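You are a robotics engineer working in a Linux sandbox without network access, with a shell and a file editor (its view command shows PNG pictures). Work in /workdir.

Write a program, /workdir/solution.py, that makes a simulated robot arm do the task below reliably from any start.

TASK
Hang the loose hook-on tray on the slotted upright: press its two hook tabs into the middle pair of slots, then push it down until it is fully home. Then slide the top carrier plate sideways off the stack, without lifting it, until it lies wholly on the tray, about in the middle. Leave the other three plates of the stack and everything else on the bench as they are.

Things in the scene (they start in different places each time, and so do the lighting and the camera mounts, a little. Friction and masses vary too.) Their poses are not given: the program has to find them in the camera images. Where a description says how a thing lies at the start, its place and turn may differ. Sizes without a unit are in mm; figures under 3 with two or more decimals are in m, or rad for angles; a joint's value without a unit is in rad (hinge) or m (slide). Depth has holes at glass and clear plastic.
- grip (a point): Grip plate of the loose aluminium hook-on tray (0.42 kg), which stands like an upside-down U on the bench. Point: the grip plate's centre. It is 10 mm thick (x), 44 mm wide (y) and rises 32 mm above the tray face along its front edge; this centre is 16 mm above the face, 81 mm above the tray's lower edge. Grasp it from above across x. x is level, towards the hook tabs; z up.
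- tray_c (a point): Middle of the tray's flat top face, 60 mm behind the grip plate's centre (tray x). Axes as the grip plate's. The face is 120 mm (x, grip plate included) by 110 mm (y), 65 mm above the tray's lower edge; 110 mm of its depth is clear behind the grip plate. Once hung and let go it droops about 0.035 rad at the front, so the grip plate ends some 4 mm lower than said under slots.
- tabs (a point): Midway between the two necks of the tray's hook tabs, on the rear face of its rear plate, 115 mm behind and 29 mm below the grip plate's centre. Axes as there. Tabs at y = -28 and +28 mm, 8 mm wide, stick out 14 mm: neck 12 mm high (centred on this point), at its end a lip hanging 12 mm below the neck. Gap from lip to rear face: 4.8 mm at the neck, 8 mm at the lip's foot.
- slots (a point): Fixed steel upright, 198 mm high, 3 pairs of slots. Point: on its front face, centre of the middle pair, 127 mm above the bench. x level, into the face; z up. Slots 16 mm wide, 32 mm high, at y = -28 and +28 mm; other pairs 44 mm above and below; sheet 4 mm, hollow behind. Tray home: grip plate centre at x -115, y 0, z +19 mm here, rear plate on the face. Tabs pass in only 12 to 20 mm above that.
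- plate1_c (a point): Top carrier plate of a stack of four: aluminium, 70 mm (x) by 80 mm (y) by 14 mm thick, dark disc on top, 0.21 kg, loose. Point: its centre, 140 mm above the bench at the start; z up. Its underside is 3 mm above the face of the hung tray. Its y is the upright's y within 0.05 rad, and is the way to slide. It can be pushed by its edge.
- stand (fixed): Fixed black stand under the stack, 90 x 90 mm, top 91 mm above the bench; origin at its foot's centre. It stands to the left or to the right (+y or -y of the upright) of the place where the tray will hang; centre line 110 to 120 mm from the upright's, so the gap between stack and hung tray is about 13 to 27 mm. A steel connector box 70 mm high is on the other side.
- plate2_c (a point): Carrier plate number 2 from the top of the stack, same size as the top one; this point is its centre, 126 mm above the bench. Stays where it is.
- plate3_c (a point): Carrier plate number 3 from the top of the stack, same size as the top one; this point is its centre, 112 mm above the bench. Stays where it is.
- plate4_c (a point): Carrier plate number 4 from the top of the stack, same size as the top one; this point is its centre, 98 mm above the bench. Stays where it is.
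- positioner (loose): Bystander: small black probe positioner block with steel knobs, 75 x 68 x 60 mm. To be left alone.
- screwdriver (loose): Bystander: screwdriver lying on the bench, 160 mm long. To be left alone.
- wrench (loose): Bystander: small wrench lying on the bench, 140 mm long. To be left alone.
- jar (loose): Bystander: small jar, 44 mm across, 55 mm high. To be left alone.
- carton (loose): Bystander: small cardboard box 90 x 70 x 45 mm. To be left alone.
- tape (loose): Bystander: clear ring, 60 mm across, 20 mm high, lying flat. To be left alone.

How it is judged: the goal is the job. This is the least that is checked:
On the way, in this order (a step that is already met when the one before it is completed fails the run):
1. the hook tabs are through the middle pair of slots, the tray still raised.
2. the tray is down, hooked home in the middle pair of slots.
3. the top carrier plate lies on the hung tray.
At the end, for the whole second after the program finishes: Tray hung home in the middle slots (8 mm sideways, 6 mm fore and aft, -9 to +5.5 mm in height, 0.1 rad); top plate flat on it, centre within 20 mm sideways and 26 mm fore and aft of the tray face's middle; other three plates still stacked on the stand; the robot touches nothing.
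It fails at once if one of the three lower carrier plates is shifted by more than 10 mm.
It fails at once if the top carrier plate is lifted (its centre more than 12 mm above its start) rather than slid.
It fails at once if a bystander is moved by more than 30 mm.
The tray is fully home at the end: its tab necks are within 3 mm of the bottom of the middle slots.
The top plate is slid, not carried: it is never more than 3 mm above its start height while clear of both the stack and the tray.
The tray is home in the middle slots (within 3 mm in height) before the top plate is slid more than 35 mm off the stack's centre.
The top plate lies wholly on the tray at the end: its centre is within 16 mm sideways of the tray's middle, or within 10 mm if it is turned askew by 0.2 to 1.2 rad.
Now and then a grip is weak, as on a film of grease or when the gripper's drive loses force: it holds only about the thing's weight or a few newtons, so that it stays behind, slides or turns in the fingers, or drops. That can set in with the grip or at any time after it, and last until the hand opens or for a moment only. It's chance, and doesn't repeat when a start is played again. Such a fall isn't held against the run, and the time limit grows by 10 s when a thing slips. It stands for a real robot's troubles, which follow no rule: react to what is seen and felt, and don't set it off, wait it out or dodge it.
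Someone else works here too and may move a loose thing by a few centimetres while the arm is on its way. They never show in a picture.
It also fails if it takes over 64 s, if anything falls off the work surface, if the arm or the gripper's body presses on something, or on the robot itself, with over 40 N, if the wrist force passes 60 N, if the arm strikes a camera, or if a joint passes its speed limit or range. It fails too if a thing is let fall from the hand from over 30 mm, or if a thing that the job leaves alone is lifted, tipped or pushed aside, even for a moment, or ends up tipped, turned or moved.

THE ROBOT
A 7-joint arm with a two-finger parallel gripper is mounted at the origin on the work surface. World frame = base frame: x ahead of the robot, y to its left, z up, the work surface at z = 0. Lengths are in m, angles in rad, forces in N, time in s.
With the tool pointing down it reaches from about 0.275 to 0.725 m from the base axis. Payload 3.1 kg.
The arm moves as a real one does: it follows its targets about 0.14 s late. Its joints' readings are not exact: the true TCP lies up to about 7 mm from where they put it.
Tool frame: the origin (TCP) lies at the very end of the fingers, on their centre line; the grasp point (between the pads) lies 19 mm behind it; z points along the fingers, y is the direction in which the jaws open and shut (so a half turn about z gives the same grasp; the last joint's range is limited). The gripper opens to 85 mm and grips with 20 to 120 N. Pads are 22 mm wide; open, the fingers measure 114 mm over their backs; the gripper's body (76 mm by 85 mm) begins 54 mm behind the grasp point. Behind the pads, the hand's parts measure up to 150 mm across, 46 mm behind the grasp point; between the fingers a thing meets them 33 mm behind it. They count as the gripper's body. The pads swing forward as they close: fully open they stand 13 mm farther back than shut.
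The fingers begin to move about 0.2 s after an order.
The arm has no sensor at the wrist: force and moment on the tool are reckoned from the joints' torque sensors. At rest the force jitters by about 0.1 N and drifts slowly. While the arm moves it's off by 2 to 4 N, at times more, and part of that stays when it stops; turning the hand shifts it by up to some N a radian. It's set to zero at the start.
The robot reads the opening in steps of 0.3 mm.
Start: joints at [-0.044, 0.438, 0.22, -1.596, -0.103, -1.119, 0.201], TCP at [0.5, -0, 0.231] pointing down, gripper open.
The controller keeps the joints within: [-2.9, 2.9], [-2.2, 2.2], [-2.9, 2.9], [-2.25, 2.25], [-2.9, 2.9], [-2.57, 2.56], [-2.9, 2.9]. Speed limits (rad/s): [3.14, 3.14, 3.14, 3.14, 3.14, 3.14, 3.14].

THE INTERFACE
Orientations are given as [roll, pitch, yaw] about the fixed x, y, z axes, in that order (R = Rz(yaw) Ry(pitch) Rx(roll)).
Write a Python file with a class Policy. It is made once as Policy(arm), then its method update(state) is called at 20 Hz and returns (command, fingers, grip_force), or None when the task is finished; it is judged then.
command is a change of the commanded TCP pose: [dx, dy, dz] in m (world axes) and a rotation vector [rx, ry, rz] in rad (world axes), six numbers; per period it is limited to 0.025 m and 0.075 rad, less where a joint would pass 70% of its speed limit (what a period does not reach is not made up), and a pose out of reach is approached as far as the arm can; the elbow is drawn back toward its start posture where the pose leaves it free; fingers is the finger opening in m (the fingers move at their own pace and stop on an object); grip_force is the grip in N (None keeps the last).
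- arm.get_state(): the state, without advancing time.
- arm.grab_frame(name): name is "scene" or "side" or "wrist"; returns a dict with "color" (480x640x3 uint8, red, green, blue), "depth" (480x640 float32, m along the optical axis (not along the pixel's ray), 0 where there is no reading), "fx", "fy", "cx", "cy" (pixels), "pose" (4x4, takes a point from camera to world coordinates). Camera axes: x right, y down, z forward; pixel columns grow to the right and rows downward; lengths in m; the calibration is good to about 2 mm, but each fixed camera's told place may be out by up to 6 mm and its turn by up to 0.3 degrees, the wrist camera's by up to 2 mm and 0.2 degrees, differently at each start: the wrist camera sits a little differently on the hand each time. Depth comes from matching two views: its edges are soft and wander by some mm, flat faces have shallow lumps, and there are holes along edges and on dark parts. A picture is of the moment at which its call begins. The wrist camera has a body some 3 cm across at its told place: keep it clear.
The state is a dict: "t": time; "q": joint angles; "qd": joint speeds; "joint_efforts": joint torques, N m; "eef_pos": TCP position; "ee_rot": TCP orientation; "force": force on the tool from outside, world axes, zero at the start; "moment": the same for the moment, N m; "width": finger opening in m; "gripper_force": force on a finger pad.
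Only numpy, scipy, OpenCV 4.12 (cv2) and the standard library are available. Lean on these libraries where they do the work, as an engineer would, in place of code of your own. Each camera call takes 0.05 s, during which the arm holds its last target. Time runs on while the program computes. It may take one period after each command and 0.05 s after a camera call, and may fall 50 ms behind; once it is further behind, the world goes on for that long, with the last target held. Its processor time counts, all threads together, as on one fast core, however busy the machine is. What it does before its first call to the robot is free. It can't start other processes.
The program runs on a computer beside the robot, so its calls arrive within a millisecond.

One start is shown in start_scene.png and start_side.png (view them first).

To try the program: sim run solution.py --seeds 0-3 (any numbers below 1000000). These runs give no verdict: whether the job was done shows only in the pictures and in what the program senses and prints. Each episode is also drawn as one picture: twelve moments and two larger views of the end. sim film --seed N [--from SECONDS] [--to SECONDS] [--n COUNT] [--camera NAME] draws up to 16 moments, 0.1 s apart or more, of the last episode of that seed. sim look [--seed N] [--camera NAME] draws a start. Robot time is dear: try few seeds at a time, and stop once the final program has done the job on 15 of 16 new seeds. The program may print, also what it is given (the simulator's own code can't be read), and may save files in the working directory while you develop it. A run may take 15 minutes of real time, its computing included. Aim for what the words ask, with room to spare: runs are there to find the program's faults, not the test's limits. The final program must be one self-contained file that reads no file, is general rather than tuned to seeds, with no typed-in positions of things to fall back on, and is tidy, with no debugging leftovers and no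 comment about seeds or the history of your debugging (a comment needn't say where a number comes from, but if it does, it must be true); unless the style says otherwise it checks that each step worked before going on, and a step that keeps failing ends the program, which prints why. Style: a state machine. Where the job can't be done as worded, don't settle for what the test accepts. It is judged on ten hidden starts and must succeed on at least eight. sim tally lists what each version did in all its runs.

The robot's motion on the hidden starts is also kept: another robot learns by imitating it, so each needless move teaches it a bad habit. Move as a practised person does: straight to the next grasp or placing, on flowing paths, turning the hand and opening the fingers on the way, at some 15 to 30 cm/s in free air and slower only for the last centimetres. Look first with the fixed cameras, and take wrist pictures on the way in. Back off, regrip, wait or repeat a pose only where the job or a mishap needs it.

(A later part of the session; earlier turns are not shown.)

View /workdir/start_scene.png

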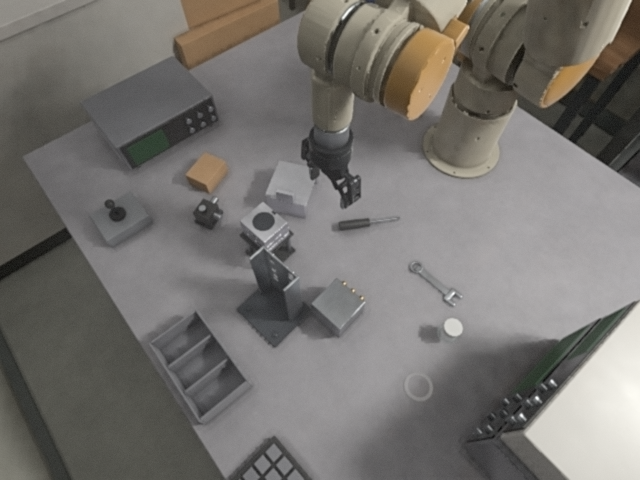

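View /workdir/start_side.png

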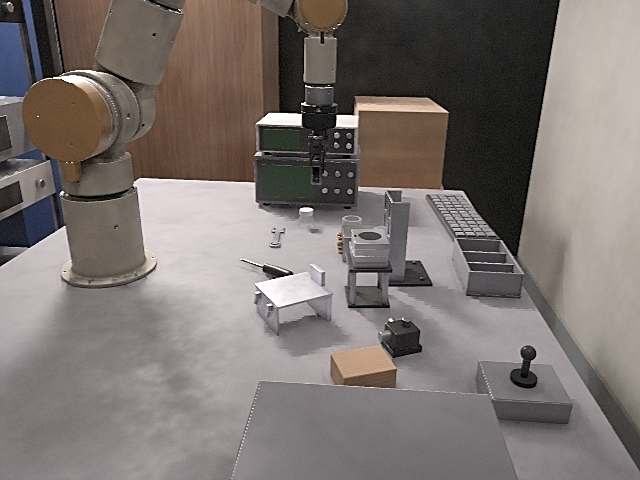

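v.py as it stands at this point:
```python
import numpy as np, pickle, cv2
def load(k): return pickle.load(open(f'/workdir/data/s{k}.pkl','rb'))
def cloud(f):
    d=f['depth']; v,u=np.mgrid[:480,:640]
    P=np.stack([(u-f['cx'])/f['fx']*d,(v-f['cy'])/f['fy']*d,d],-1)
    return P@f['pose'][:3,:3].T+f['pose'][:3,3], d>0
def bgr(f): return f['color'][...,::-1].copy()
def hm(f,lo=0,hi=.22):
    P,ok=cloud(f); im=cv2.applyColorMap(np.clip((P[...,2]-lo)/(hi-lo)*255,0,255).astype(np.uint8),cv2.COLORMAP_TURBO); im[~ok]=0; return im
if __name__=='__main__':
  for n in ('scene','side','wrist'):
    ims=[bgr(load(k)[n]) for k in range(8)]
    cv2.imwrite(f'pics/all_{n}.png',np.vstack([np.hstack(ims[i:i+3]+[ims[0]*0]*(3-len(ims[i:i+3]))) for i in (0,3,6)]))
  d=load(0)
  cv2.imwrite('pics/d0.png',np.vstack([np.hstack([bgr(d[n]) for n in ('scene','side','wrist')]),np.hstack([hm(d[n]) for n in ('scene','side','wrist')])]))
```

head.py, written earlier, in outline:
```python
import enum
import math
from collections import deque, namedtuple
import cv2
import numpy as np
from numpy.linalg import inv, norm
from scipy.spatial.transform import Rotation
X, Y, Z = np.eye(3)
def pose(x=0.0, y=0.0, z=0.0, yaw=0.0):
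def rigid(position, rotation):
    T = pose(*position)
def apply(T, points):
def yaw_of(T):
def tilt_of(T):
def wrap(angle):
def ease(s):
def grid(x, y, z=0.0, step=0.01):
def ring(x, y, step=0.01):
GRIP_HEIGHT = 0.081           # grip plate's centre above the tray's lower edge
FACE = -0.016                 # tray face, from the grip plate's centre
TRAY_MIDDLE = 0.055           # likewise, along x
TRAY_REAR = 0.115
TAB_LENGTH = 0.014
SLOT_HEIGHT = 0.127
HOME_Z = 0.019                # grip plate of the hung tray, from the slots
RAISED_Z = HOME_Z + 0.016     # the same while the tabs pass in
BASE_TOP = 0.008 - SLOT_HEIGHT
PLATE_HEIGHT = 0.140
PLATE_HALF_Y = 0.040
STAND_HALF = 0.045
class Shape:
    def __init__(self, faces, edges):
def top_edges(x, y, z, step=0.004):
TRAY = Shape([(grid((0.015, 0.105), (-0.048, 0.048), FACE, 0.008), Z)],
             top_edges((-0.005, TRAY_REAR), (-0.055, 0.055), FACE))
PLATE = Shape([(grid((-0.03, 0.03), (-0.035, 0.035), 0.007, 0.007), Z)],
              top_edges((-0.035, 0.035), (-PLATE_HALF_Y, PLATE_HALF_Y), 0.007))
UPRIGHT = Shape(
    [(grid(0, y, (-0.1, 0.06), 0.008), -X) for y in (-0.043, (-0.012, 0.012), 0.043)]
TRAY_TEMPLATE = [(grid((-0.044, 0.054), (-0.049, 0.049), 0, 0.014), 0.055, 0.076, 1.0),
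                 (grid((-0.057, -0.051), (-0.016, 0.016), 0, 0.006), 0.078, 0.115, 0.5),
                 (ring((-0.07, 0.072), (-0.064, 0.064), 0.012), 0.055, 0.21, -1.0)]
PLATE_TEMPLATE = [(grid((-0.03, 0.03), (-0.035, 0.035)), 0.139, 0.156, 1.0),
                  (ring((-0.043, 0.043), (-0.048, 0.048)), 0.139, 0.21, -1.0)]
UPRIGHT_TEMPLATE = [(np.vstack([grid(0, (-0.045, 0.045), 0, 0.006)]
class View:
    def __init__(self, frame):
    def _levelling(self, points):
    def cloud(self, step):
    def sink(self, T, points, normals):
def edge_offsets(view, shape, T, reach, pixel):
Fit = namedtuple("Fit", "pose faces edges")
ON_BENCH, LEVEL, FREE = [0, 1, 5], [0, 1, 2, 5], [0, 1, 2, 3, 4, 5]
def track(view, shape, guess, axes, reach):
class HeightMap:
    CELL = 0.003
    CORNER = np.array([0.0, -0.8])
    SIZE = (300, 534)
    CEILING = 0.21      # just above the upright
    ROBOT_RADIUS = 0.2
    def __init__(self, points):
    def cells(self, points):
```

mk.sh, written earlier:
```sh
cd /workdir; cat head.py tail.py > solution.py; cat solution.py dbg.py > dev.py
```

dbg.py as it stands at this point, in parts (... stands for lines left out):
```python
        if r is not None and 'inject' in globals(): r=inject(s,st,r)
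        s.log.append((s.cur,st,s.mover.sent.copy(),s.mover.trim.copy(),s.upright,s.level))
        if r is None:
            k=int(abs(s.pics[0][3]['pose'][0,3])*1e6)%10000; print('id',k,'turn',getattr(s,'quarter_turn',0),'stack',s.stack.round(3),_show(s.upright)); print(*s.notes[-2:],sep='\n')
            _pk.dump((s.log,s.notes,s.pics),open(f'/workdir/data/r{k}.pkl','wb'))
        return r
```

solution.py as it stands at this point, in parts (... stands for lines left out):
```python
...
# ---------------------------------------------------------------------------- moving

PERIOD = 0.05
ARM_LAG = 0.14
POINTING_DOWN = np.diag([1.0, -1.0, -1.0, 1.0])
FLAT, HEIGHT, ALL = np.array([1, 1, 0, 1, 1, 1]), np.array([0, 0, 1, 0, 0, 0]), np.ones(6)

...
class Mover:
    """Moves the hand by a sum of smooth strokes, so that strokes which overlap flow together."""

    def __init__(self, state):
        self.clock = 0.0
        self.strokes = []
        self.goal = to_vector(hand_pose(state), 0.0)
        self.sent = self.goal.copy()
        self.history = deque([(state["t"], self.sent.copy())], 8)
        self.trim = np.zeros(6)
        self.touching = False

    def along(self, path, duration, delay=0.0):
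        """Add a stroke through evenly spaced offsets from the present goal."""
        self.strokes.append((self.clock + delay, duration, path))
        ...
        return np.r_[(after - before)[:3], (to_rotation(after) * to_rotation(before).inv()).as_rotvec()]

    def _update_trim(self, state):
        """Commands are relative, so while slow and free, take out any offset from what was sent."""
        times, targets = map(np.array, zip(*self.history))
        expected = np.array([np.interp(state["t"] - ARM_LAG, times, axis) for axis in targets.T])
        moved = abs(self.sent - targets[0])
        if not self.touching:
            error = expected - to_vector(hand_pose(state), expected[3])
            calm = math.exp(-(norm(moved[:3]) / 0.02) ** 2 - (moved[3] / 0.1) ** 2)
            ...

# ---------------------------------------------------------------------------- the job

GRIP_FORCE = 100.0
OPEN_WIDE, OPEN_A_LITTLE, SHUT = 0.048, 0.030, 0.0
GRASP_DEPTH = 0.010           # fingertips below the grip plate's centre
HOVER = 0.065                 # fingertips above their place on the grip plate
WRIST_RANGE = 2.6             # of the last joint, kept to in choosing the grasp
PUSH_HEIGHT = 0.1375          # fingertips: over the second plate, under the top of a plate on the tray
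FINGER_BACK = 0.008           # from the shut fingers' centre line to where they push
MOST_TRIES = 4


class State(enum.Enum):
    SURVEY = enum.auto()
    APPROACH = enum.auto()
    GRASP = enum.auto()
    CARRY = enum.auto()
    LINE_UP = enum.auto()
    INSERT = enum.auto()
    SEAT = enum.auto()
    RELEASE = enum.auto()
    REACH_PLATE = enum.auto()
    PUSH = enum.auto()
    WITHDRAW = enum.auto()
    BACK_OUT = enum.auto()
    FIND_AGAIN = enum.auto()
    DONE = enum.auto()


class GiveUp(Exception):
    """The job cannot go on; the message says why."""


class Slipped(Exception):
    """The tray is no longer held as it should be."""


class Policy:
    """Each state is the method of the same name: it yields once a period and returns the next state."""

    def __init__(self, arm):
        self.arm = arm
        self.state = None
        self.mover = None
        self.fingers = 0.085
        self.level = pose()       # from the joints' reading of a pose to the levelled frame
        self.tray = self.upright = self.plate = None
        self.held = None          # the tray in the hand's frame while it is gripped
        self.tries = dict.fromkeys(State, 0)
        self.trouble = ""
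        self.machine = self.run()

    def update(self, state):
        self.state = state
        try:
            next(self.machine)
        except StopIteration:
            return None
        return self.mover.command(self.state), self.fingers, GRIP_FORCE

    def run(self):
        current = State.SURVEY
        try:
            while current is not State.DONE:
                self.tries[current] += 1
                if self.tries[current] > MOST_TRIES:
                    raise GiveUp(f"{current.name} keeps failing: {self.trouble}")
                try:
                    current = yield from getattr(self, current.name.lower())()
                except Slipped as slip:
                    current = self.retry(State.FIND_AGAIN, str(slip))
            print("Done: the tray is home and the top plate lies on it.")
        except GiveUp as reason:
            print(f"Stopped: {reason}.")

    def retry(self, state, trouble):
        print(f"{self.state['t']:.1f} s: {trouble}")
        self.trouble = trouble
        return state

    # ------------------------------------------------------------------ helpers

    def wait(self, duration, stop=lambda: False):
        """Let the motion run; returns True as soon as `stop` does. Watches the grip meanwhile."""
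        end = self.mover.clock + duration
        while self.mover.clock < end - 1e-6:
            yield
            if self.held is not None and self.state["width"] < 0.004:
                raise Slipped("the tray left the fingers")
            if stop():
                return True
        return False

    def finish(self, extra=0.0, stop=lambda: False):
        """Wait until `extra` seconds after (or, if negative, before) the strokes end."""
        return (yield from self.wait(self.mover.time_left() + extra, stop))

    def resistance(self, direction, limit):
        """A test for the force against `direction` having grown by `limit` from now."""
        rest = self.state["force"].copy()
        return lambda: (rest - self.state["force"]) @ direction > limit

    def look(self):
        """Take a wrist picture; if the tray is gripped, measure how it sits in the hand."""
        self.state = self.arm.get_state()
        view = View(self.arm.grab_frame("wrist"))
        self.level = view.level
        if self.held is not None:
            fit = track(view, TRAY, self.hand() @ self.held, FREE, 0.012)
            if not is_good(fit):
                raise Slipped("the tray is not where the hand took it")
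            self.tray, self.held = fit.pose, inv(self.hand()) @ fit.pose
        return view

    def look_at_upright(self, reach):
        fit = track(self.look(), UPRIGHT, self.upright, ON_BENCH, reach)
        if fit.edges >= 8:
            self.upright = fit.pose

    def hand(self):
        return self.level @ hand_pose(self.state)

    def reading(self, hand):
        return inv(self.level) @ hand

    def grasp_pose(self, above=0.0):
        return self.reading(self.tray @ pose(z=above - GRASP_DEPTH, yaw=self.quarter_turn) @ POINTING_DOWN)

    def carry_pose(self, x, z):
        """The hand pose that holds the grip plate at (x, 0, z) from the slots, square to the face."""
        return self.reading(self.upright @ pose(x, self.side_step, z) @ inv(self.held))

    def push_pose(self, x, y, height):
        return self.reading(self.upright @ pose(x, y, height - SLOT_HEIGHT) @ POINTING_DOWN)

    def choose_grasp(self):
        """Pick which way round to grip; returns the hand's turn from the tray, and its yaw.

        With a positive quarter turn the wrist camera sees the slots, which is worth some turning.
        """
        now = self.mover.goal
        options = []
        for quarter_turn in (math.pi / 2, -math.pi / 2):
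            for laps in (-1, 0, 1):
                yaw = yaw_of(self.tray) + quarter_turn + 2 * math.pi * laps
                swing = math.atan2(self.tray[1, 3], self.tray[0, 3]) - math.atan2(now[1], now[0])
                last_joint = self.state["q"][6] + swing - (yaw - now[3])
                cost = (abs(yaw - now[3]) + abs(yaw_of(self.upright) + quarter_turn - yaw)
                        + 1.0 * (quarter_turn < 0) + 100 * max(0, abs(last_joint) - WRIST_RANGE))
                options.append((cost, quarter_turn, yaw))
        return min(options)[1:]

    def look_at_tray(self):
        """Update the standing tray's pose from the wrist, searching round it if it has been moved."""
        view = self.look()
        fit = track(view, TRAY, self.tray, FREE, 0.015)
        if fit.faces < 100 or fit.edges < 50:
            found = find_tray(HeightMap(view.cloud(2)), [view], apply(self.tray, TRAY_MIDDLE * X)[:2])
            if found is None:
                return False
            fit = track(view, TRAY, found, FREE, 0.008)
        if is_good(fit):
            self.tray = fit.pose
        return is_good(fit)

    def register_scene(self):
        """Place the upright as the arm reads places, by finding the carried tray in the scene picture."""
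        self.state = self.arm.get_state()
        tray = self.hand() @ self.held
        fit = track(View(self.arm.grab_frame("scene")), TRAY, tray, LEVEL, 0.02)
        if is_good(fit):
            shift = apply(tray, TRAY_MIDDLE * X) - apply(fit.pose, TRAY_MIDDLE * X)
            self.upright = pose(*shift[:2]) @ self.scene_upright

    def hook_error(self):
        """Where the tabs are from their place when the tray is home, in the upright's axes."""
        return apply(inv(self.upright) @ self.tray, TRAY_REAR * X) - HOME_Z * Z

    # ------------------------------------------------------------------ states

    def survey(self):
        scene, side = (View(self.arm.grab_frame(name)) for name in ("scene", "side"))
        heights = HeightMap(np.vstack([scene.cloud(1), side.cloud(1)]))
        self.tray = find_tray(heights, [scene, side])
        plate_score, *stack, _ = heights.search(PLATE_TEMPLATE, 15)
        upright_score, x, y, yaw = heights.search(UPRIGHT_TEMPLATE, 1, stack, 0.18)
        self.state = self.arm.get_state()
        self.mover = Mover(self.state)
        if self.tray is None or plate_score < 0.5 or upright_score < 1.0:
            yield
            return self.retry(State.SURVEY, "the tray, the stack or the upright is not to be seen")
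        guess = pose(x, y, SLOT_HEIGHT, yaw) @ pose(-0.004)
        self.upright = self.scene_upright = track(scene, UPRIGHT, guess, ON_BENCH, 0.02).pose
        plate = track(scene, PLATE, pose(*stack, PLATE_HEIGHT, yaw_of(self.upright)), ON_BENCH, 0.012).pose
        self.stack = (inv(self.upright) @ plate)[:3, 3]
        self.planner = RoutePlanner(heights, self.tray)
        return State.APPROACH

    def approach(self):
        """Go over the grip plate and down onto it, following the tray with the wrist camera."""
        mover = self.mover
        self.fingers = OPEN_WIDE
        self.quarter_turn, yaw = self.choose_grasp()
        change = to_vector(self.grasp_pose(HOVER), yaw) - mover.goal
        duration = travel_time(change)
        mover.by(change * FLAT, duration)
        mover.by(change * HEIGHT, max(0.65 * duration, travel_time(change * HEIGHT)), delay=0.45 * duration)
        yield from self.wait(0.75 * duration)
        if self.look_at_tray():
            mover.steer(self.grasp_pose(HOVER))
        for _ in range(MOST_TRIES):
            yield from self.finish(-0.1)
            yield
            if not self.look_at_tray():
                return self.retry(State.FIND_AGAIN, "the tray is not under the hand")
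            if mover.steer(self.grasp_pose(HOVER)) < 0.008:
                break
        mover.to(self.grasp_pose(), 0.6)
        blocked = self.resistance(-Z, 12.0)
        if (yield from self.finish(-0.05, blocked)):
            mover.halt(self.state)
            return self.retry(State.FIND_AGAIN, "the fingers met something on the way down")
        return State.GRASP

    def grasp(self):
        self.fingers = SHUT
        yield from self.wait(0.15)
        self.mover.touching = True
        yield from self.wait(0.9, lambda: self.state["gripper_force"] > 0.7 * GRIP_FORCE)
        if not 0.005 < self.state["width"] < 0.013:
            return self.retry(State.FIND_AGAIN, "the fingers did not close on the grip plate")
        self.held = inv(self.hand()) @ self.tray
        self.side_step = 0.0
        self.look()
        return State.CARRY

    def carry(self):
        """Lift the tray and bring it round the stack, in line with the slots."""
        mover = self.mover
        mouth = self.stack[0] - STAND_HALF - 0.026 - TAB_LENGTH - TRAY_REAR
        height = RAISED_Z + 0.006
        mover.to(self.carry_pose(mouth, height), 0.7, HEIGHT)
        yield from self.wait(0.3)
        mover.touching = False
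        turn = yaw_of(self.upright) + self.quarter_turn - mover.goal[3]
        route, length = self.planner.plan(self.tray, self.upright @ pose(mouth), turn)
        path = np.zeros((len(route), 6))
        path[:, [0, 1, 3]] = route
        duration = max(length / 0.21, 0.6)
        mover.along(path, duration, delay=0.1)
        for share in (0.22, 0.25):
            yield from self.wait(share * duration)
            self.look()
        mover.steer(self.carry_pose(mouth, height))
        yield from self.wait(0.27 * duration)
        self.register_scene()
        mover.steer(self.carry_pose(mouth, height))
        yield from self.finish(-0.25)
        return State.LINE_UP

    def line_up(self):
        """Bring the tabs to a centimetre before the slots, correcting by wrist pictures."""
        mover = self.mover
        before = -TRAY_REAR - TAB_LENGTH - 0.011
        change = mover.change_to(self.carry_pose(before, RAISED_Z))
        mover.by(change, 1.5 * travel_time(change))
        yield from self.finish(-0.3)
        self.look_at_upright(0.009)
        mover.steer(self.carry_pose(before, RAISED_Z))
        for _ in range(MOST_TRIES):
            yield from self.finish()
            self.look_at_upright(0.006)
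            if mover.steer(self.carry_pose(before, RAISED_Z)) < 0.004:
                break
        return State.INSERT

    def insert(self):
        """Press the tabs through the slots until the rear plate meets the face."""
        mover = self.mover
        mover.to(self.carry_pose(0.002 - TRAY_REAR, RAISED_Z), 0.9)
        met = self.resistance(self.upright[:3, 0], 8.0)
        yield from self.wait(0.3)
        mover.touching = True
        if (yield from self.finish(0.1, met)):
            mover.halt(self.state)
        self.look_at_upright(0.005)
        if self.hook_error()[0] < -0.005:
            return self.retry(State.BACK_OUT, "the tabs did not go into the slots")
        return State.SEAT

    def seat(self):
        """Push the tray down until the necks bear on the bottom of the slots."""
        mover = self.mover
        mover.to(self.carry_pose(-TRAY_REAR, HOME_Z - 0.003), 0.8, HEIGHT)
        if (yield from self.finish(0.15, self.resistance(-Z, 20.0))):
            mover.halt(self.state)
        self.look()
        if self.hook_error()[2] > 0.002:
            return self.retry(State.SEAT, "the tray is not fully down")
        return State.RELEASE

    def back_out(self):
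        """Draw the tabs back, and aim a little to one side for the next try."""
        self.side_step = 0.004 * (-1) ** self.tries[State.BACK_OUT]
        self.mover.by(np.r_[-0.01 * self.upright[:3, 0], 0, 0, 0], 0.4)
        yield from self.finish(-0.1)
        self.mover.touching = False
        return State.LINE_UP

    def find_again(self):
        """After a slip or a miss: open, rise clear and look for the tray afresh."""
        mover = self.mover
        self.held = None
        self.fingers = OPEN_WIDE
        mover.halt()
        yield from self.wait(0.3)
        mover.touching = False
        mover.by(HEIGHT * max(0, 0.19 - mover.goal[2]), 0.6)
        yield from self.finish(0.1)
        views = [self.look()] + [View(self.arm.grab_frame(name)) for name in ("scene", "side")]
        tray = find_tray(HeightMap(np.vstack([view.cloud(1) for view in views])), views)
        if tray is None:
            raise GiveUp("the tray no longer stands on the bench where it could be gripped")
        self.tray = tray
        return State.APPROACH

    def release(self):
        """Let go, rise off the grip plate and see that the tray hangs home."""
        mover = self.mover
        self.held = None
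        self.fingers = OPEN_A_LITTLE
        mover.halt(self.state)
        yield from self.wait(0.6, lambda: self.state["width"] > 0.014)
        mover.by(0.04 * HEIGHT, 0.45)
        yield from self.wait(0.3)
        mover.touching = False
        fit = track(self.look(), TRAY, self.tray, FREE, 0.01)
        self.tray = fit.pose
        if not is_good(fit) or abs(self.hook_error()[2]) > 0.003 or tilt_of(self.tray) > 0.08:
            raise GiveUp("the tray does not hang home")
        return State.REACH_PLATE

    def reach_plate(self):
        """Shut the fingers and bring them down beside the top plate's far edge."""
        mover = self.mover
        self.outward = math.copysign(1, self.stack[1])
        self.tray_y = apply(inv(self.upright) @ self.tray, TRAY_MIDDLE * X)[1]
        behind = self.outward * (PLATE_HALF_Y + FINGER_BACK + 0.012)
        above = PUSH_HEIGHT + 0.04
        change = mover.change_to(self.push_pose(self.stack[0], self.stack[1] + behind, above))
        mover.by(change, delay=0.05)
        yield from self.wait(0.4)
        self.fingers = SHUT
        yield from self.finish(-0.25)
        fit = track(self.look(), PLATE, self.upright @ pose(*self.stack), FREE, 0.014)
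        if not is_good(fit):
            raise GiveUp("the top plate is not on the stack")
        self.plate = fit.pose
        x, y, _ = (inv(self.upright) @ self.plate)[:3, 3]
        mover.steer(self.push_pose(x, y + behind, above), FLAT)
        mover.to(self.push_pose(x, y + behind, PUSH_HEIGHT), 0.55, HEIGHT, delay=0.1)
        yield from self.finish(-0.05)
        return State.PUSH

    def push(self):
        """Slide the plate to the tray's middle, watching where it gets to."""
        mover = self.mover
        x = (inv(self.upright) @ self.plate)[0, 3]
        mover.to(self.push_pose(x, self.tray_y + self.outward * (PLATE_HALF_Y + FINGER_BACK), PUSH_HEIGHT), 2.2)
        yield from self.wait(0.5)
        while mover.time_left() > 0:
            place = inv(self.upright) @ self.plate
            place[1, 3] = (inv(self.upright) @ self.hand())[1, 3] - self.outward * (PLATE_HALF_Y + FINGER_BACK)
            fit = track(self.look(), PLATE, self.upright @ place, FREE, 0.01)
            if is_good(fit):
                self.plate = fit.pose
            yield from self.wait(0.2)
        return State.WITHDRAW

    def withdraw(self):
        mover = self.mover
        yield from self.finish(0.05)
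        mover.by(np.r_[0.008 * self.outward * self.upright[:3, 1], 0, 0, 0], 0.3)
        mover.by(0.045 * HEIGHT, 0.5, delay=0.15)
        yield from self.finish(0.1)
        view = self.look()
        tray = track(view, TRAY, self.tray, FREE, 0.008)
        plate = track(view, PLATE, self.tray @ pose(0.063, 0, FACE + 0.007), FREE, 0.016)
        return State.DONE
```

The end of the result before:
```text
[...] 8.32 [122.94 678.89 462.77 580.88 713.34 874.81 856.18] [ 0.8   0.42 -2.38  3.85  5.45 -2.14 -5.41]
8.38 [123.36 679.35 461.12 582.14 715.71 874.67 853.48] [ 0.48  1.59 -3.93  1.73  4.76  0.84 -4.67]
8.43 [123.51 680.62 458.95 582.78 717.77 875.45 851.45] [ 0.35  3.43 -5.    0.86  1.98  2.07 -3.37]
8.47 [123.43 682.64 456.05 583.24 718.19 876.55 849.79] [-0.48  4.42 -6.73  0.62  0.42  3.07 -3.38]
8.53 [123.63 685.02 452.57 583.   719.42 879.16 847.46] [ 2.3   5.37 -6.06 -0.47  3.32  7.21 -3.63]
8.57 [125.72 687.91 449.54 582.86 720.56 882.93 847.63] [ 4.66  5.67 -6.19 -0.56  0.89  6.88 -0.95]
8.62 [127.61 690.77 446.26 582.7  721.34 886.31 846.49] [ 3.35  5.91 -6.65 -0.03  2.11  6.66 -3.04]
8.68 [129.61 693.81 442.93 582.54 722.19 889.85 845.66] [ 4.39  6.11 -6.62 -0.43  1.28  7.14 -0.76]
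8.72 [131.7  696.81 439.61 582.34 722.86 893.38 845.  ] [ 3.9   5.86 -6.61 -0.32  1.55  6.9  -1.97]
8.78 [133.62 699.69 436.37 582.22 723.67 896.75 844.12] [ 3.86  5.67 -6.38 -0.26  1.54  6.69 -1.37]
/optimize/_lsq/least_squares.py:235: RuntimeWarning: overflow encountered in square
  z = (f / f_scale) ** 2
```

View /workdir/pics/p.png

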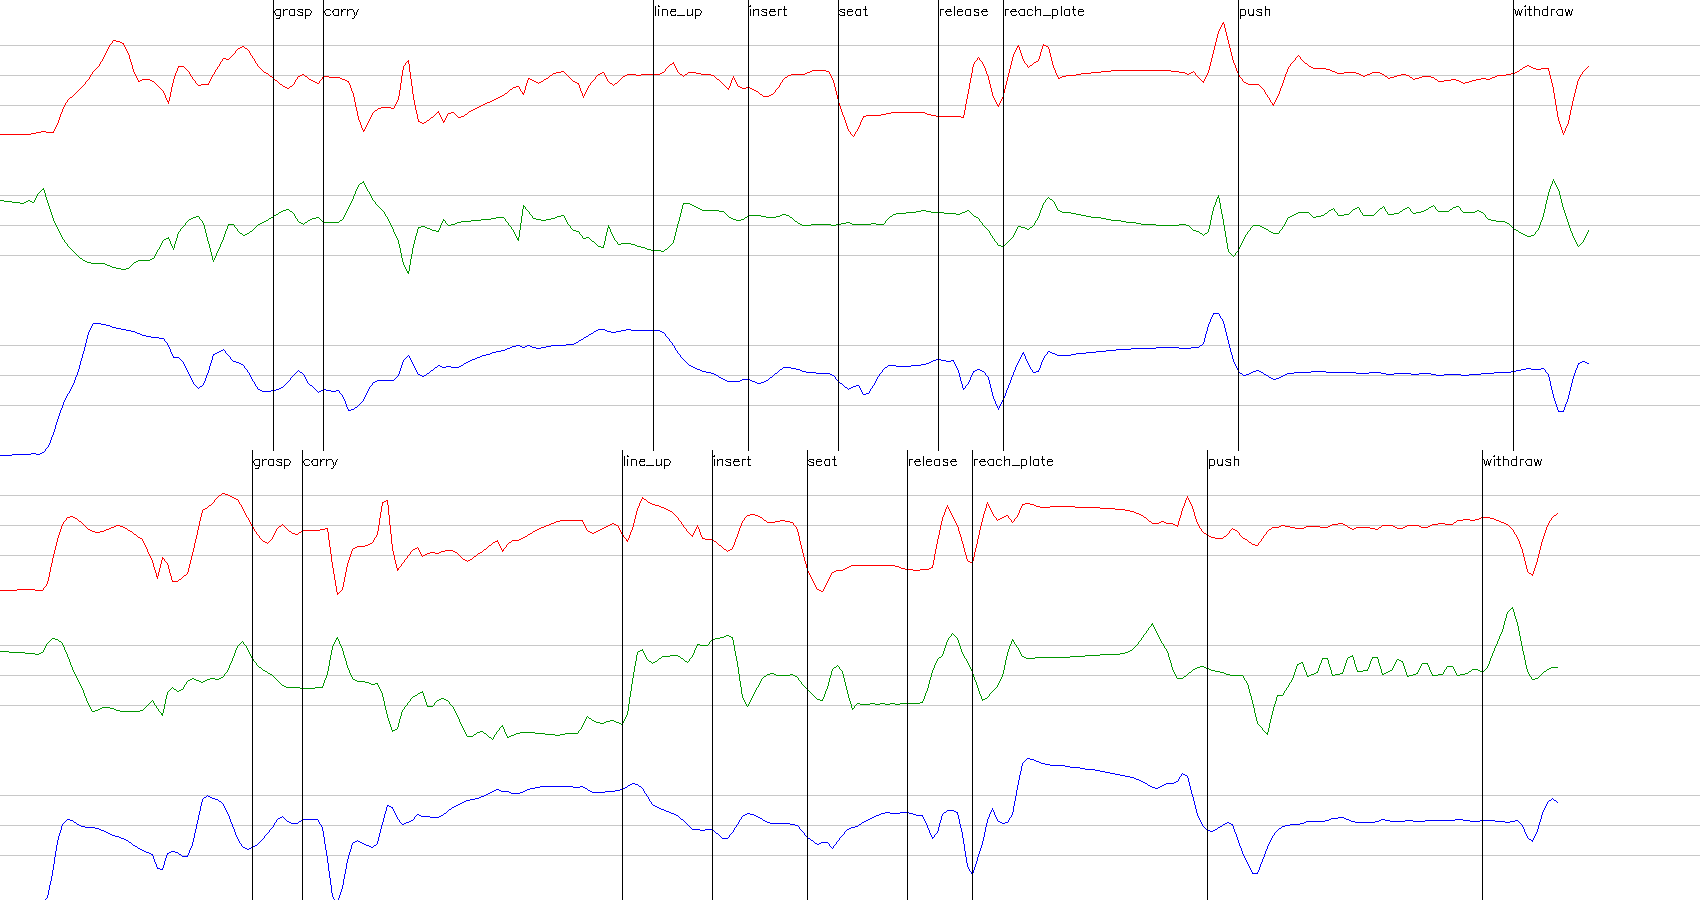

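```bash
cd /workdir; export OPENBLAS_NUM_THREADS=1; python3 - <<'E'
s=open('tail.py').read()
def rep(a,b):
    global s
    assert s.count(a)==1,a
    s=s.replace(a,b)
rep("ARM_LAG = 0.14\n","ARM_LAG = 0.17                # from sending a target to the hand being there\nFIRST_TARGET = (0.5, 0.0, 0.231, 0.0, 0.0, 0.0)  # the controller's target at the start\n")
rep("""    def __init__(self, state):
        self.clock""","""    def __init__(self):
        self.clock""")
rep("self.goal = to_vector(hand_pose(state), 0.0)","self.goal = np.array(FIRST_TARGET)")
rep('deque([(state["t"], self.sent.copy())], 8)','deque([(0.0, self.sent)], 8)')
rep("self.touching = False\n\n    def along","self.trimming = False\n\n    def along")
rep("if not self.touching:","if self.trimming:")
rep("so while slow and free, take","so when asked to and moving slowly, take")
i=s.index("GRIP_FORCE = 100.0")
s=s[:i]+'''GRIP_FORCE = 100.0
OPEN_WIDE, OPEN_A_LITTLE, SHUT = 0.048, 0.030, 0.0
GRASP_DEPTH = 0.010           # fingertips below the grip plate's centre
HOVER = 0.065                 # fingertips above their place on the grip plate
WRIST_RANGE = 2.6             # of the last joint, kept to in choosing the grasp
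CARRY_Z = RAISED_Z + 0.006
PUSH_HEIGHT = 0.137           # fingertips: over the second plate, under the top of a plate on the tray
FINGER_BACK = 0.010           # from the shut fingers' centre line to their back
FINGER_TIP = 0.006            # the same at the tapered tip, which pushes once the plate is on the tray
MOST_TRIES = 4


class State(enum.Enum):
    SURVEY = enum.auto()
    APPROACH = enum.auto()
    GRASP = enum.auto()
    CARRY = enum.auto()
    LINE_UP = enum.auto()
    INSERT = enum.auto()
    SEAT = enum.auto()
    RELEASE = enum.auto()
    REACH_PLATE = enum.auto()
    PUSH = enum.auto()
    WITHDRAW = enum.auto()
    DONE = enum.auto()
    # only after a mishap
    BACK_OUT = enum.auto()
    SET_DOWN = enum.auto()
    FIND_AGAIN = enum.auto()


class GiveUp(Exception):
    """The job cannot go on; the message says why."""


class Slipped(Exception):
    """The tray is no longer held as it was gripped."""


class Policy:
    """Each state is the method of the same name: it yields once a period and returns the next state."""

    def __init__(self, arm):
        self.arm = arm
        self.state = None
        self.mover = Mover()
        self.planner = None
        self.fingers = OPEN_WIDE
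        self.level = pose()       # from a pose as the joints read it to the levelled frame
        self.tray = self.plate = self.upright = None
        self.scene_upright = None  # the upright as the scene camera places it
        self.stack = None         # the top plate's start, in the upright's frame
        self.pickup = None        # where the tray was last lifted from
        self.quarter_turn = 0.0   # of the hand from the tray's x, either way
        self.held = None          # the tray in the hand's frame while it is gripped
        self.first_held = None    # the same just after gripping
        self.grip_width = 0.0
        self.hooked = False       # the tabs are through the slots
        self.side_step = 0.0
        self.tries = dict.fromkeys(State, 0)
        self.trouble = ""
        self.machine = self.run()

    def update(self, state):
        self.state = state
        try:
            next(self.machine)
        except StopIteration:
            return None
        return self.mover.command(self.state), self.fingers, GRIP_FORCE

    def run(self):
        current = State.SURVEY
        try:
            while current is not State.DONE:
                self.tries[current] += 1
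                if self.tries[current] > MOST_TRIES:
                    raise GiveUp(f"{current.name} keeps failing ({self.trouble})")
                try:
                    current = yield from getattr(self, current.name.lower())()
                except Slipped as slip:
                    self.held = None
                    current = self.retry(State.RELEASE if self.hooked else State.SET_DOWN, str(slip))
            print("Done: the tray is home and the top plate lies on it.")
        except GiveUp as reason:
            print(f"Stopped: {reason}.")

    def retry(self, state, trouble):
        print(f"{self.state['t']:.1f} s: {trouble}")
        self.trouble = trouble
        return state

    # ------------------------------------------------------------------ waiting and feeling

    def wait(self, duration, stop=lambda: False):
        """Let the motion run, feeling the grip meanwhile; returns True as soon as `stop` does."""
        end = self.mover.clock + duration
        while self.mover.clock < end - 1e-6:
            yield
            if self.held is not None:
                if self.is_empty():
                    raise Slipped("the tray left the fingers")
                if abs(self.state["width"] - self.grip_width) > 0.001:
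                    self.grip_width = self.state["width"]
                    self.look()
            if stop():
                return True
        return False

    def finish(self, extra=0.0, stop=lambda: False):
        """Wait until `extra` seconds after (or, if negative, before) the strokes end."""
        return (yield from self.wait(self.mover.time_left() + extra, stop))

    def is_empty(self):
        return self.state["width"] < 0.004

    def resistance(self, direction, limit):
        """A test for the force against `direction` having grown by `limit` from now."""
        rest = self.state["force"].copy()
        return lambda: (rest - self.state["force"]) @ direction > limit

    # ------------------------------------------------------------------ looking

    def look(self):
        """Take a wrist picture; if the tray is gripped, measure how it sits in the hand."""
        self.state = self.arm.get_state()
        view = View(self.arm.grab_frame("wrist"))
        self.level = view.level
        if self.held is not None:
            fit = track(view, TRAY, self.hand() @ self.held, FREE, 0.012)
            if not is_good(fit):
                raise Slipped("the tray is not where the hand took it")
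            self.tray, self.held = fit.pose, inv(self.hand()) @ fit.pose
            slip = inv(self.first_held) @ self.held
            if norm(slip[:3, 3]) > 0.005 or tilt_of(slip) > 0.08:
                raise Slipped("the tray has shifted in the fingers")
        return view

    def look_at_upright(self, reach):
        """Refine the upright's pose. Gripped the other way round, only a strip of its base shows."""
        axes = ON_BENCH if self.quarter_turn > 0 else [0, 1]
        fit = track(self.look(), UPRIGHT, self.upright, axes, reach)
        if fit.edges >= 8:
            self.upright = fit.pose

    def look_at_tray(self):
        """Update the free tray's pose from the wrist, searching round it if it has been moved."""
        view = self.look()
        fit = track(view, TRAY, self.tray, FREE, 0.015)
        if not self.hooked and (fit.faces < 110 or fit.edges < 55):
            found = find_tray(HeightMap(view.cloud(2)), [view], apply(self.tray, TRAY_MIDDLE * X)[:2])
            if found is not None:
                fit = track(view, TRAY, found, FREE, 0.008)
        if is_good(fit):
            self.tray = fit.pose
        return is_good(fit)

    def look_at_plate(self, guess):
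        """Update the top plate's pose from the wrist; it may be short of the guess or beyond it."""
        view = self.look()
        for y in (0, 0.02, -0.02, 0.04, -0.04):
            fit = track(view, PLATE, guess @ pose(0, y), FREE, 0.014)
            if is_good(fit):
                self.plate = fit.pose
                return view
        raise GiveUp("the top plate is not where it should be")

    def register_scene(self):
        """Place the upright as the arm reads places, by finding the carried tray in the scene picture."""
        self.state = self.arm.get_state()
        tray = self.hand() @ self.held
        fit = track(View(self.arm.grab_frame("scene")), TRAY, tray, LEVEL, 0.02)
        if is_good(fit):
            shift = apply(tray, TRAY_MIDDLE * X) - apply(fit.pose, TRAY_MIDDLE * X)
            self.upright = pose(*shift[:2]) @ self.scene_upright

    # ------------------------------------------------------------------ places

    def hand(self):
        return self.level @ hand_pose(self.state)

    def reading(self, hand):
        return inv(self.level) @ hand

    def from_slots(self, T, point=0 * X):
        return apply(inv(self.upright) @ T, point)

    def hook_error(self):
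        """Where the tabs are from their place when the tray is home, in the upright's axes."""
        return self.from_slots(self.tray, TRAY_REAR * X) - HOME_Z * Z

    def mouth(self):
        """The grip plate's x from the slots at which the tray passes in front of the stack."""
        return self.stack[0] - STAND_HALF - 0.026 - TAB_LENGTH - TRAY_REAR

    def grasp_pose(self, above=0.0):
        return self.reading(self.tray @ pose(z=above - GRASP_DEPTH, yaw=self.quarter_turn) @ POINTING_DOWN)

    def carry_pose(self, x, z):
        """The hand pose that holds the grip plate at x and z from the slots, square to the face."""
        return self.reading(self.upright @ pose(x, self.side_step, z) @ inv(self.held))

    def push_pose(self, y, above=0.0):
        """The hand pose that has the fingertips at y from the slots, in line with the plate's centre."""
        x = self.from_slots(self.plate)[0]
        return self.reading(self.upright @ pose(x, y, PUSH_HEIGHT + above - SLOT_HEIGHT) @ POINTING_DOWN)

    def choose_grasp(self):
        """Pick which way round to grip; returns the hand's turn from the tray, and its yaw.

        With a positive quarter turn the wrist camera sees the slots, which is worth some turning.
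        """
        now = self.mover.goal
        swing = math.atan2(self.tray[1, 3], self.tray[0, 3]) - math.atan2(now[1], now[0])
        options = []
        for quarter_turn in (math.pi / 2, -math.pi / 2):
            for laps in (-1, 0, 1):
                yaw = yaw_of(self.tray) + quarter_turn + 2 * math.pi * laps
                last_joint = self.state["q"][6] + swing - (yaw - now[3])
                cost = (abs(yaw - now[3]) + abs(yaw_of(self.upright) + quarter_turn - yaw)
                        + 1.0 * (quarter_turn < 0) + 100 * max(0, abs(last_joint) - WRIST_RANGE))
                options.append((cost, quarter_turn, yaw))
        return min(options)[1:]

    def travel(self, start, end, turn, delay=0.0):
        """Start the gripped tray on a level route between two poses; returns how long it takes."""
        route, length = self.planner.plan(start, end, turn)
        path = np.zeros((len(route), 6))
        path[:, [0, 1, 3]] = route
        duration = max(length / 0.21, 0.5)
        self.mover.along(path, duration, delay)
        return duration

    # ------------------------------------------------------------------ states of the job

    def survey(self):
        """Find the tray, the stack and the upright with the fixed cameras."""
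        scene, side = (View(self.arm.grab_frame(name)) for name in ("scene", "side"))
        heights = HeightMap(np.vstack([scene.cloud(1), side.cloud(1)]))
        self.tray = find_tray(heights, [scene, side])
        plate_score, *stack, _ = heights.search(PLATE_TEMPLATE, 15)
        upright_score, x, y, yaw = heights.search(UPRIGHT_TEMPLATE, 1, stack, 0.18)
        if self.tray is None or plate_score < 0.5 or upright_score < 1.0:
            yield
            return self.retry(State.SURVEY, "the tray, the stack or the upright is not to be seen")
        self.upright = self.scene_upright = track(scene, UPRIGHT, pose(x, y, SLOT_HEIGHT, yaw), ON_BENCH, 0.02).pose
        plate = track(scene, PLATE, pose(*stack, PLATE_HEIGHT, yaw_of(self.upright)), ON_BENCH, 0.012).pose
        self.stack = self.from_slots(plate)
        self.planner = RoutePlanner(heights, self.tray)
        return State.APPROACH

    def approach(self):
        """Go over the grip plate and down onto it, following the tray with the wrist camera."""
        mover = self.mover
        self.fingers = OPEN_WIDE
        self.quarter_turn, yaw = self.choose_grasp()
        change = to_vector(self.grasp_pose(HOVER), yaw) - mover.goal
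        duration = travel_time(change)
        mover.by(change * FLAT, duration)
        mover.by(change * HEIGHT, max(0.65 * duration, travel_time(change * HEIGHT)), delay=0.45 * duration)
        yield from self.wait(0.75 * duration)
        mover.trimming = True
        if self.look_at_tray():
            mover.steer(self.grasp_pose(HOVER))
        for _ in range(MOST_TRIES):
            yield from self.finish(-0.05)
            if not self.look_at_tray():
                return self.retry(State.FIND_AGAIN, "the tray is not under the hand")
            if mover.steer(self.grasp_pose(HOVER)) < 0.008:
                break
        mover.to(self.grasp_pose(), 0.7)
        if (yield from self.finish(-0.05, self.resistance(-Z, 10.0))):
            mover.halt(self.state)
            return self.retry(State.FIND_AGAIN, "the fingers met something on the way down")
        return State.GRASP

    def grasp(self):
        """Close on the grip plate and measure how the tray sits in the hand."""
        self.fingers = SHUT
        self.mover.trimming = False
        yield from self.wait(1.0, lambda: self.state["gripper_force"] > 0.7 * GRIP_FORCE)
        self.grip_width = self.state["width"]
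        seen = self.look_at_tray()
        fingertips = apply(inv(self.tray), self.hand()[:3, 3])
        if not (seen and 0.005 < self.grip_width < 0.013 and abs(fingertips[1]) < 0.012):
            return self.retry(State.FIND_AGAIN, "the fingers did not close well on the grip plate")
        if self.state["gripper_force"] < 0.5 * GRIP_FORCE:
            self.fingers = OPEN_A_LITTLE
            yield from self.wait(0.6, lambda: self.state["width"] > 0.014)
            return self.retry(State.GRASP, "the grip is weak")
        self.held = self.first_held = inv(self.hand()) @ self.tray
        return State.SEAT if self.hooked else State.CARRY

    def carry(self):
        """Lift the tray and bring it round the stack, in line with the slots."""
        mover = self.mover
        self.pickup = self.tray
        self.tries[State.LINE_UP] = self.tries[State.INSERT] = 0
        mover.to(self.carry_pose(self.mouth(), CARRY_Z), 0.7, HEIGHT)
        yield from self.wait(0.3)
        turn = yaw_of(self.upright) + self.quarter_turn - mover.goal[3]
        duration = self.travel(self.tray, self.upright @ pose(self.mouth()), turn, delay=0.1)
        for share in (0.18, 0.29):
            yield from self.wait(share * duration)
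            self.look()
        mover.steer(self.carry_pose(self.mouth(), CARRY_Z))
        yield from self.wait(0.27 * duration)
        self.register_scene()
        mover.steer(self.carry_pose(self.mouth(), CARRY_Z))
        yield from self.finish(-0.25)
        self.look()
        return State.LINE_UP

    def line_up(self):
        """Bring the tabs to a centimetre before the slots, correcting by wrist pictures."""
        mover = self.mover
        before = -TRAY_REAR - TAB_LENGTH - 0.011
        change = mover.change_to(self.carry_pose(before, RAISED_Z))
        mover.by(change, 1.6 * travel_time(change))
        mover.trimming = True
        yield from self.finish(-0.25)
        self.look_at_upright(0.009)
        mover.steer(self.carry_pose(before, RAISED_Z))
        for _ in range(MOST_TRIES):
            yield from self.finish(-0.05)
            self.look_at_upright(0.006)
            if mover.steer(self.carry_pose(before, RAISED_Z)) < 0.003:
                break
        return State.INSERT

    def insert(self):
        """Press the tabs through the slots until the rear plate meets the face."""
        mover = self.mover
        mover.to(self.carry_pose(0.0015 - TRAY_REAR, RAISED_Z), 1.3)
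        yield from self.wait(0.35)
        mover.trimming = False
        if (yield from self.finish(0.05, self.resistance(self.upright[:3, 0], 7.0))):
            mover.halt(self.state)
        self.look_at_upright(0.005)
        if self.hook_error()[0] < -0.005:
            return self.retry(State.BACK_OUT, "the tabs did not go into the slots")
        self.hooked = True
        return State.SEAT

    def seat(self):
        """Push the tray down until the necks bear on the bottom of the slots."""
        mover = self.mover
        mover.to(self.carry_pose(-TRAY_REAR, HOME_Z - 0.003 * self.tries[State.SEAT]), 0.8, HEIGHT)
        if (yield from self.finish(0.15, self.resistance(-Z, 22.0))):
            mover.halt(self.state)
        self.look()
        if self.hook_error()[2] > 0.002:
            return self.retry(State.SEAT, "the tray is not fully down")
        return State.RELEASE

    def release(self):
        """Let go, rise off the grip plate and see that the tray hangs home."""
        mover = self.mover
        self.held = None
        self.fingers = OPEN_A_LITTLE
        mover.halt(self.state)
        yield from self.wait(0.6, lambda: self.state["width"] > 0.014)
        mover.by((SLOT_HEIGHT + HOME_Z + 0.032 - self.hand()[2, 3]) * HEIGHT, 0.45)
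        yield from self.wait(0.3)
        self.tray = self.upright @ pose(-TRAY_REAR, 0, HOME_Z)
        if not self.look_at_tray() or norm(self.hook_error()) > 0.016 or tilt_of(self.tray) > 0.1:
            self.hooked = False
            return self.retry(State.FIND_AGAIN, "the tray does not hang in the middle slots")
        if self.hook_error()[2] > 0.0025:
            return self.retry(State.APPROACH, "the tray hangs, but not fully down")
        self.plate = self.upright @ pose(*self.stack)
        return State.REACH_PLATE

    def reach_plate(self):
        """Shut the fingers and bring them down beside the top plate's far edge."""
        mover = self.mover
        behind = math.copysign(PLATE_HALF_Y + FINGER_BACK + 0.012, self.stack[1])
        mover.to(self.push_pose(self.from_slots(self.plate)[1] + behind, 0.04), delay=0.1)
        yield from self.wait(0.4)
        self.fingers = SHUT
        mover.trimming = True
        yield from self.finish(-0.25)
        self.look_at_plate(self.plate)
        start = self.push_pose(self.from_slots(self.plate)[1] + behind)
        mover.steer(start, FLAT)
        mover.to(start, 0.55, HEIGHT, delay=0.1)
        if (yield from self.finish(-0.05, self.resistance(-Z, 8.0))):
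            mover.halt(self.state)
            return self.retry(State.WITHDRAW, "the fingers met something beside the plate")
        return State.PUSH

    def push(self):
        """Slide the plate to the tray's middle."""
        mover = self.mover
        outward = math.copysign(1, self.stack[1])
        middle = self.from_slots(self.tray, TRAY_MIDDLE * X)[1]
        change = mover.change_to(self.push_pose(middle + outward * (PLATE_HALF_Y + FINGER_TIP)))
        mover.by(change, 3 * travel_time(change))
        if (yield from self.finish(0.05, self.resistance(-outward * self.upright[:3, 1], 12.0))):
            mover.halt(self.state)
            return self.retry(State.WITHDRAW, "the plate jams")
        return State.WITHDRAW

    def withdraw(self):
        """Take the fingers off the plate and see that it lies flat in the middle of the tray."""
        mover = self.mover
        outward = math.copysign(1, self.stack[1])
        y = self.from_slots(self.hand())[1] - outward * (PLATE_HALF_Y + FINGER_TIP)
        guess = self.upright @ pose(self.from_slots(self.plate)[0], y, PLATE_HEIGHT - SLOT_HEIGHT - 0.003)
        mover.by(np.r_[0.006 * outward * self.upright[:3, 1], 0, 0, 0], 0.3)
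        mover.by(0.04 * HEIGHT, 0.5, delay=0.1)
        yield from self.finish(0.1)
        self.look_at_plate(guess)
        on_tray = inv(self.tray) @ self.plate
        x, y, z = on_tray[:3, 3] - [TRAY_MIDDLE, 0, FACE + 0.007]
        if outward * y > 0.008:
            return self.retry(State.REACH_PLATE, "the plate is short of the tray's middle")
        if abs(y) > 0.01 or abs(x) > 0.022 or abs(z) > 0.003 or tilt_of(on_tray) > 0.05:
            raise GiveUp("the plate does not lie flat in the middle of the tray")
        return State.DONE

    # ------------------------------------------------------------------ states after a mishap

    def back_out(self):
        """Draw the tabs back, and aim a little to one side for the next try."""
        self.side_step = (0.0, 0.004, -0.004)[(self.tries[State.BACK_OUT] - 1) % 3]
        self.mover.by(np.r_[-0.01 * self.upright[:3, 0], 0, 0, 0], 0.4)
        yield from self.finish(-0.1)
        return State.LINE_UP

    def set_down(self):
        """Put a slipping tray back on the free place it came from, so as to grip it afresh."""
        mover = self.mover
        mover.halt()
        mover.trimming = False

        def carried():
            return self.level @ rigid(mover.goal[:3], to_rotation(mover.goal)) @ self.first_held

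        x, y, _ = self.from_slots(carried())
        if not self.is_empty() and x > self.mouth() and abs(y) < 0.02:
            mover.by(np.r_[(self.mouth() - x) * self.upright[:3, 0], 0, 0, 0])
            yield from self.finish(-0.1, self.is_empty)
        if not self.is_empty():
            self.travel(carried(), self.pickup, wrap(yaw_of(self.pickup) - yaw_of(carried())))
            yield from self.finish(-0.1, self.is_empty)
        if not self.is_empty():
            mover.to(self.reading(self.pickup @ inv(self.first_held)), 1.4, HEIGHT)
            landed = self.resistance(-Z, 12.0)
            if (yield from self.finish(0.1, lambda: landed() or self.is_empty())):
                mover.halt(self.state)
        return State.FIND_AGAIN

    def find_again(self):
        """Open, rise clear and look for the tray afresh."""
        mover = self.mover
        self.fingers = OPEN_WIDE
        mover.halt()
        yield from self.wait(0.3)
        mover.by(HEIGHT * max(0, 0.19 - mover.goal[2]))
        yield from self.finish(0.1)
        views = [self.look()] + [View(self.arm.grab_frame(name)) for name in ("scene", "side")]
        tray = find_tray(HeightMap(np.vstack([view.cloud(1) for view in views])), views)
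        if tray is None:
            raise GiveUp("the tray no longer stands on the bench where it could be gripped")
        self.tray, self.hooked = tray, False
        return State.APPROACH
'''
open('tail.py','w').write(s)
s=open('dbg.py').read()
rep("print(*s.notes[-2:],sep='\\n')","""v=View(s.arm.a.grab_frame('wrist')); U=_track(v,UPRIGHT,s.upright,ON_BENCH,.01); T=_track(v,TRAY,s.tray,FREE,.008); print('final up',_show(inv(s.upright)@U.pose)[[0,1,5]],U[1:],'tray on up',_show(inv(U.pose)@T.pose),T[1:],'plate on tray',s.plate is not None and _show(inv(s.tray@pose(.055,0,-.009))@s.plate))
            print(*[n for n in s.notes if ' insert ' in n or ' seat ' in n or ' release ' in n],sep='\\n')""")
rep("; v=View","\n            v=View")
open('dbg.py','w').write(s)
E
sh mk.sh; sim run dev.py --seeds 2-7
```

```bash
cd /workdir; export OPENBLAS_NUM_THREADS=1; cat > t7.py <<'E'
from v import load; from head import *
from scipy.spatial import cKDTree
C=[]
for k in range(8):
    d=load(k); v=View(d['wrist']); st=d['st']
    p=apply(inv(v.level@rigid(st['eef_pos'],Rotation.from_euler('xyz',st['ee_rot']))),v.cloud(2)); C.append(p[(p[:,2]<0)&(p[:,0]<.045)&(abs(p[:,1])<.08)])
tr=cKDTree(C[0])
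for p in C:
    t=np.zeros(3)
    for i in range(60):
        dd,j=tr.query(p[::3]+t); m=dd<.004; t+=(C[0][j]-p[::3]-t)[m].mean(0)
    print((t*1000).round(1))
E
python3 t7.py
```

```text
seed 2: ran (17.67 s, 0.17 s of it while the program computed)
  peaks (forces smoothed over 0.04 s; joint_speed as a share of its limit): {'wrist_N': 18.45, 'joint_speed': 0.47}; upsets: ['bracket was moved 19 mm at 1.9 s']
  printed:
    Done: the tray is home and the top plate lies on it.
    id 8318 turn -1.5707963267948966 stack [-0.056 -0.112  0.013] [627.5 161.6 127.    0.    0.   -8.9]
    final up [ 2.8 -0.5 -0.8] (29, 40) tray on up [-118.1   -2.4   15.7    0.2   -1.8   -0. ] (42, 23) plate on tray [2.6 3.8 0.2 0.2 0.  5.6]
    9.57 insert tray f385 [-113.4   -0.6   34.8   -0.1    0.     0.3] 108/33 held [  0.5   1.9 -11.3 180.   -0.3 -90.3]
    9.57 insert up f385 [ 2.4  0.8  0.   0.   0.  -0. ] 0/17
    10.57 seat tray f385 [-115.6   -0.6   17.2   -0.    -1.    -0.2] 108/34 held [  0.4   1.8 -11.2 180.    0.7 -89.8]
    11.18 release tray f385 [-116.5    0.2   15.5   -0.1   -1.8   -0.7] 112/46 held [  -3.1    0.3    1.1 -179.7    2.   -89.3]
seed 3: ran (16.01 s, 0.21 s of it while the program computed)
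  peaks (forces smoothed over 0.04 s; joint_speed as a share of its limit): {'wrist_N': 26.51, 'joint_speed': 0.46}; upsets: ['bracket was moved 25 mm at 0.7 s']
  printed:
    Done: the tray is home and the top plate lies on it.
    id 7542 turn -1.5707963267948966 stack [-0.049 -0.119  0.013] [645.1 161.3 127.    0.    0.    2.2]
    final up [ 2.5 -0.1  0.4] (27, 77) tray on up [-117.6   -0.6   17.5    0.3   -0.8    0.1] (25, 36) plate on tray [12.7 -0.3  0.2  0.1 -0.1  0.7]
    7.76 insert tray f385 [-113.9   -0.1   35.     0.2    0.     0.2] 108/33 held [   0.3    1.4  -10.5 -179.9   -0.1  -90.1]
    7.76 insert up f385 [1.5 0.7 0.  0.  0.  0. ] 1/25
    8.76 seat tray f385 [-116.1   -1.1   18.6    0.    -0.4    0.2] 106/36 held [   0.4    1.5  -10.5 -179.9    0.6  -90.2]
    9.36 release tray f385 [-118.1   -1.2   15.8    0.1   -1.7    0.3] 112/44 held [  -0.6    1.7    4.2 -179.8    2.3  -90.2]
seed 4: ran (15.99 s, 0.14 s of it while the program computed)
  peaks (forces smoothed over 0.04 s; joint_speed as a share of its limit): {'wrist_N': 25.5, 'joint_speed': 0.28}
  printed:
    Done: the tray is home and the top plate lies on it.
    id 5113 turn 1.5707963267948966 stack [-0.051 -0.112  0.013] [638.7 173.1 127.    0.    0.   -9.9]
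    final up [-0.3 -2.1  0.4] (30, 77) tray on up [-117.1    0.4   15.4    0.5   -1.8   -0.3] (23, 17) plate on tray [10.8 -0.   0.1  0.2 -0.1 -0.6]
    7.84 insert tray f385 [-113.9   -1.1   34.5    0.1    0.1    0.2] 122/38 held [  -0.2    1.8   -9.6 -179.9   -0.2   89.9]
    7.84 insert up f385 [0.2 0.3 0.  0.  0.  0.1] 35/68
    8.84 seat tray f385 [-115.2   -0.    18.1   -0.1   -0.3   -0. ] 122/46 held [  0.3   1.2  -9.6 179.9   0.4  90. ]
    9.44 release tray f385 [-117.4    0.3   15.1   -0.    -1.7    0. ] 122/49 held [   2.8    0.4    3.3 -179.7    2.2   89.8]
seed 5: ran (17.32 s, 0.12 s of it while the program computed)
  peaks (forces smoothed over 0.04 s; joint_speed as a share of its limit): {'wrist_N': 24.02, 'joint_speed': 0.38}
  printed:
    Done: the tray is home and the top plate lies on it.
    id 5341 turn -1.5707963267948966 stack [-0.058  0.114  0.013] [685.4  86.7 127.    0.    0.   -4.4]
    final up [ 5.3  0.6 -0.2] (35, 42) tray on up [-117.7   -0.9   15.1   -0.2   -1.9   -0.2] (44, 23) plate on tray [10.5 -4.6 -0.1 -0.2  0.1  0.5]
    9.18 insert tray f385 [-113.4    0.6   34.6   -0.     0.2   -0.5] 104/34 held [ -0.1   1.9 -11.1 179.9  -0.2 -89.9]
    9.18 insert up f385 [1.  1.1 0.  0.  0.  0. ] 1/24
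    10.18 seat tray f385 [-114.8   -1.    17.3   -0.    -0.7   -0.4] 102/36 held [  0.4   2.3 -11.2 180.    0.7 -90. ]
    10.78 release tray f385 [-116.2   -0.9   15.2    0.1   -1.8   -0.7] 107/40 held [  -1.3    0.     0.9 -179.8    2.4  -89.6]
seed 6: ran (15.72 s, 0.17 s of it while the program computed)
  peaks (forces smoothed over 0.04 s; joint_speed as a share of its limit): {'wrist_N': 27.3, 'joint_speed': 0.37}
  printed:
    Done: the tray is home and the top plate lies on it.
    id 672 turn -1.5707963267948966 stack [-0.048  0.115  0.013] [570.1  49.4 127.    0.    0.   -2.3]
    final up [ 3.7 -1.  -0.2] (35, 51) tray on up [-116.8   -0.8   15.6    0.3   -1.3    0.1] (23, 27) plate on tray [17.  -4.9 -0.  -0.2 -0.2 -0.3]
    7.58 insert tray f385 [-113.3    0.5   35.    -0.1    0.1   -0.3] 108/34 held [  0.1   1.9 -11.4 179.8  -0.2 -89.9]
    7.58 insert up f385 [1.  0.6 0.  0.  0.  0. ] 1/32
    8.57 seat tray f385 [-115.    -0.    17.     0.1   -0.9   -0.4] 107/35 held [   0.     1.9  -11.4 -179.9    1.   -89.8]
    9.18 release tray f385 [-116.7   -0.8   15.3    0.    -1.7   -0. ] 113/47 held [  -0.6    0.2    1.8 -179.8    2.4  -90.1]
seed 7: ran (16.92 s, 0.12 s of it while the program computed)
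  peaks (forces smoothed over 0.04 s; joint_speed as a share of its limit): {'wrist_N': 29.05, 'joint_speed': 0.47}
  printed:
    Done: the tray is home and the top plate lies on it.
    id 3259 turn 1.5707963267948966 stack [-0.05  -0.114  0.013] [551.5 239.7 127.    0.    0.   -6.4]
    final up [-0.3 -0.1  0.1] (27, 75) tray on up [-117.3   -0.6   15.3    0.2   -2.2    0.5] (30, 19) plate on tray [ 7.3  3.2  0.2  0.1 -0.2  4.3]
    8.88 insert tray f385 [-115.2   -0.4   34.1   -0.1    0.2    0.2] 126/41 held [  0.4   0.9 -10.  179.9  -0.2  89.7]
    8.88 insert up f385 [-0.2  0.5  0.   0.   0.   0. ] 35/68
    9.78 seat tray f385 [-116.1   -0.    18.3   -0.    -0.5    0.1] 125/49 held [  0.3   0.8 -10.  180.    0.8  90. ]
    10.38 release tray f385 [-117.6    0.    15.9   -0.    -1.7    0.3] 124/49 held [   2.    -0.4    3.8 -179.7    2.1   89.9]
seed 2 drawn, picture: /workdir/pics/film_20_2.png
seed 3 drawn, picture: /workdir/pics/film_20_3.png
seed 4 drawn, picture: /workdir/pics/film_20_4.png
seed 5 drawn, picture: /workdir/pics/film_20_5.png
seed 6 drawn, picture: /workdir/pics/film_20_6.png
seed 7 drawn, picture: /workdir/pics/film_20_7.png
6 run
```

```text
[0. 0. 0.]
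[-0.3  2.1 -0.3]
[ 0.6  0.7 -1.1]
[-1.   0.8  0.1]
[-1.5  0.9 -1. ]
[-2.5  0.5 -0.1]
[-1.   0.2  0.7]
[-0.8  1.5 -0.2]
```

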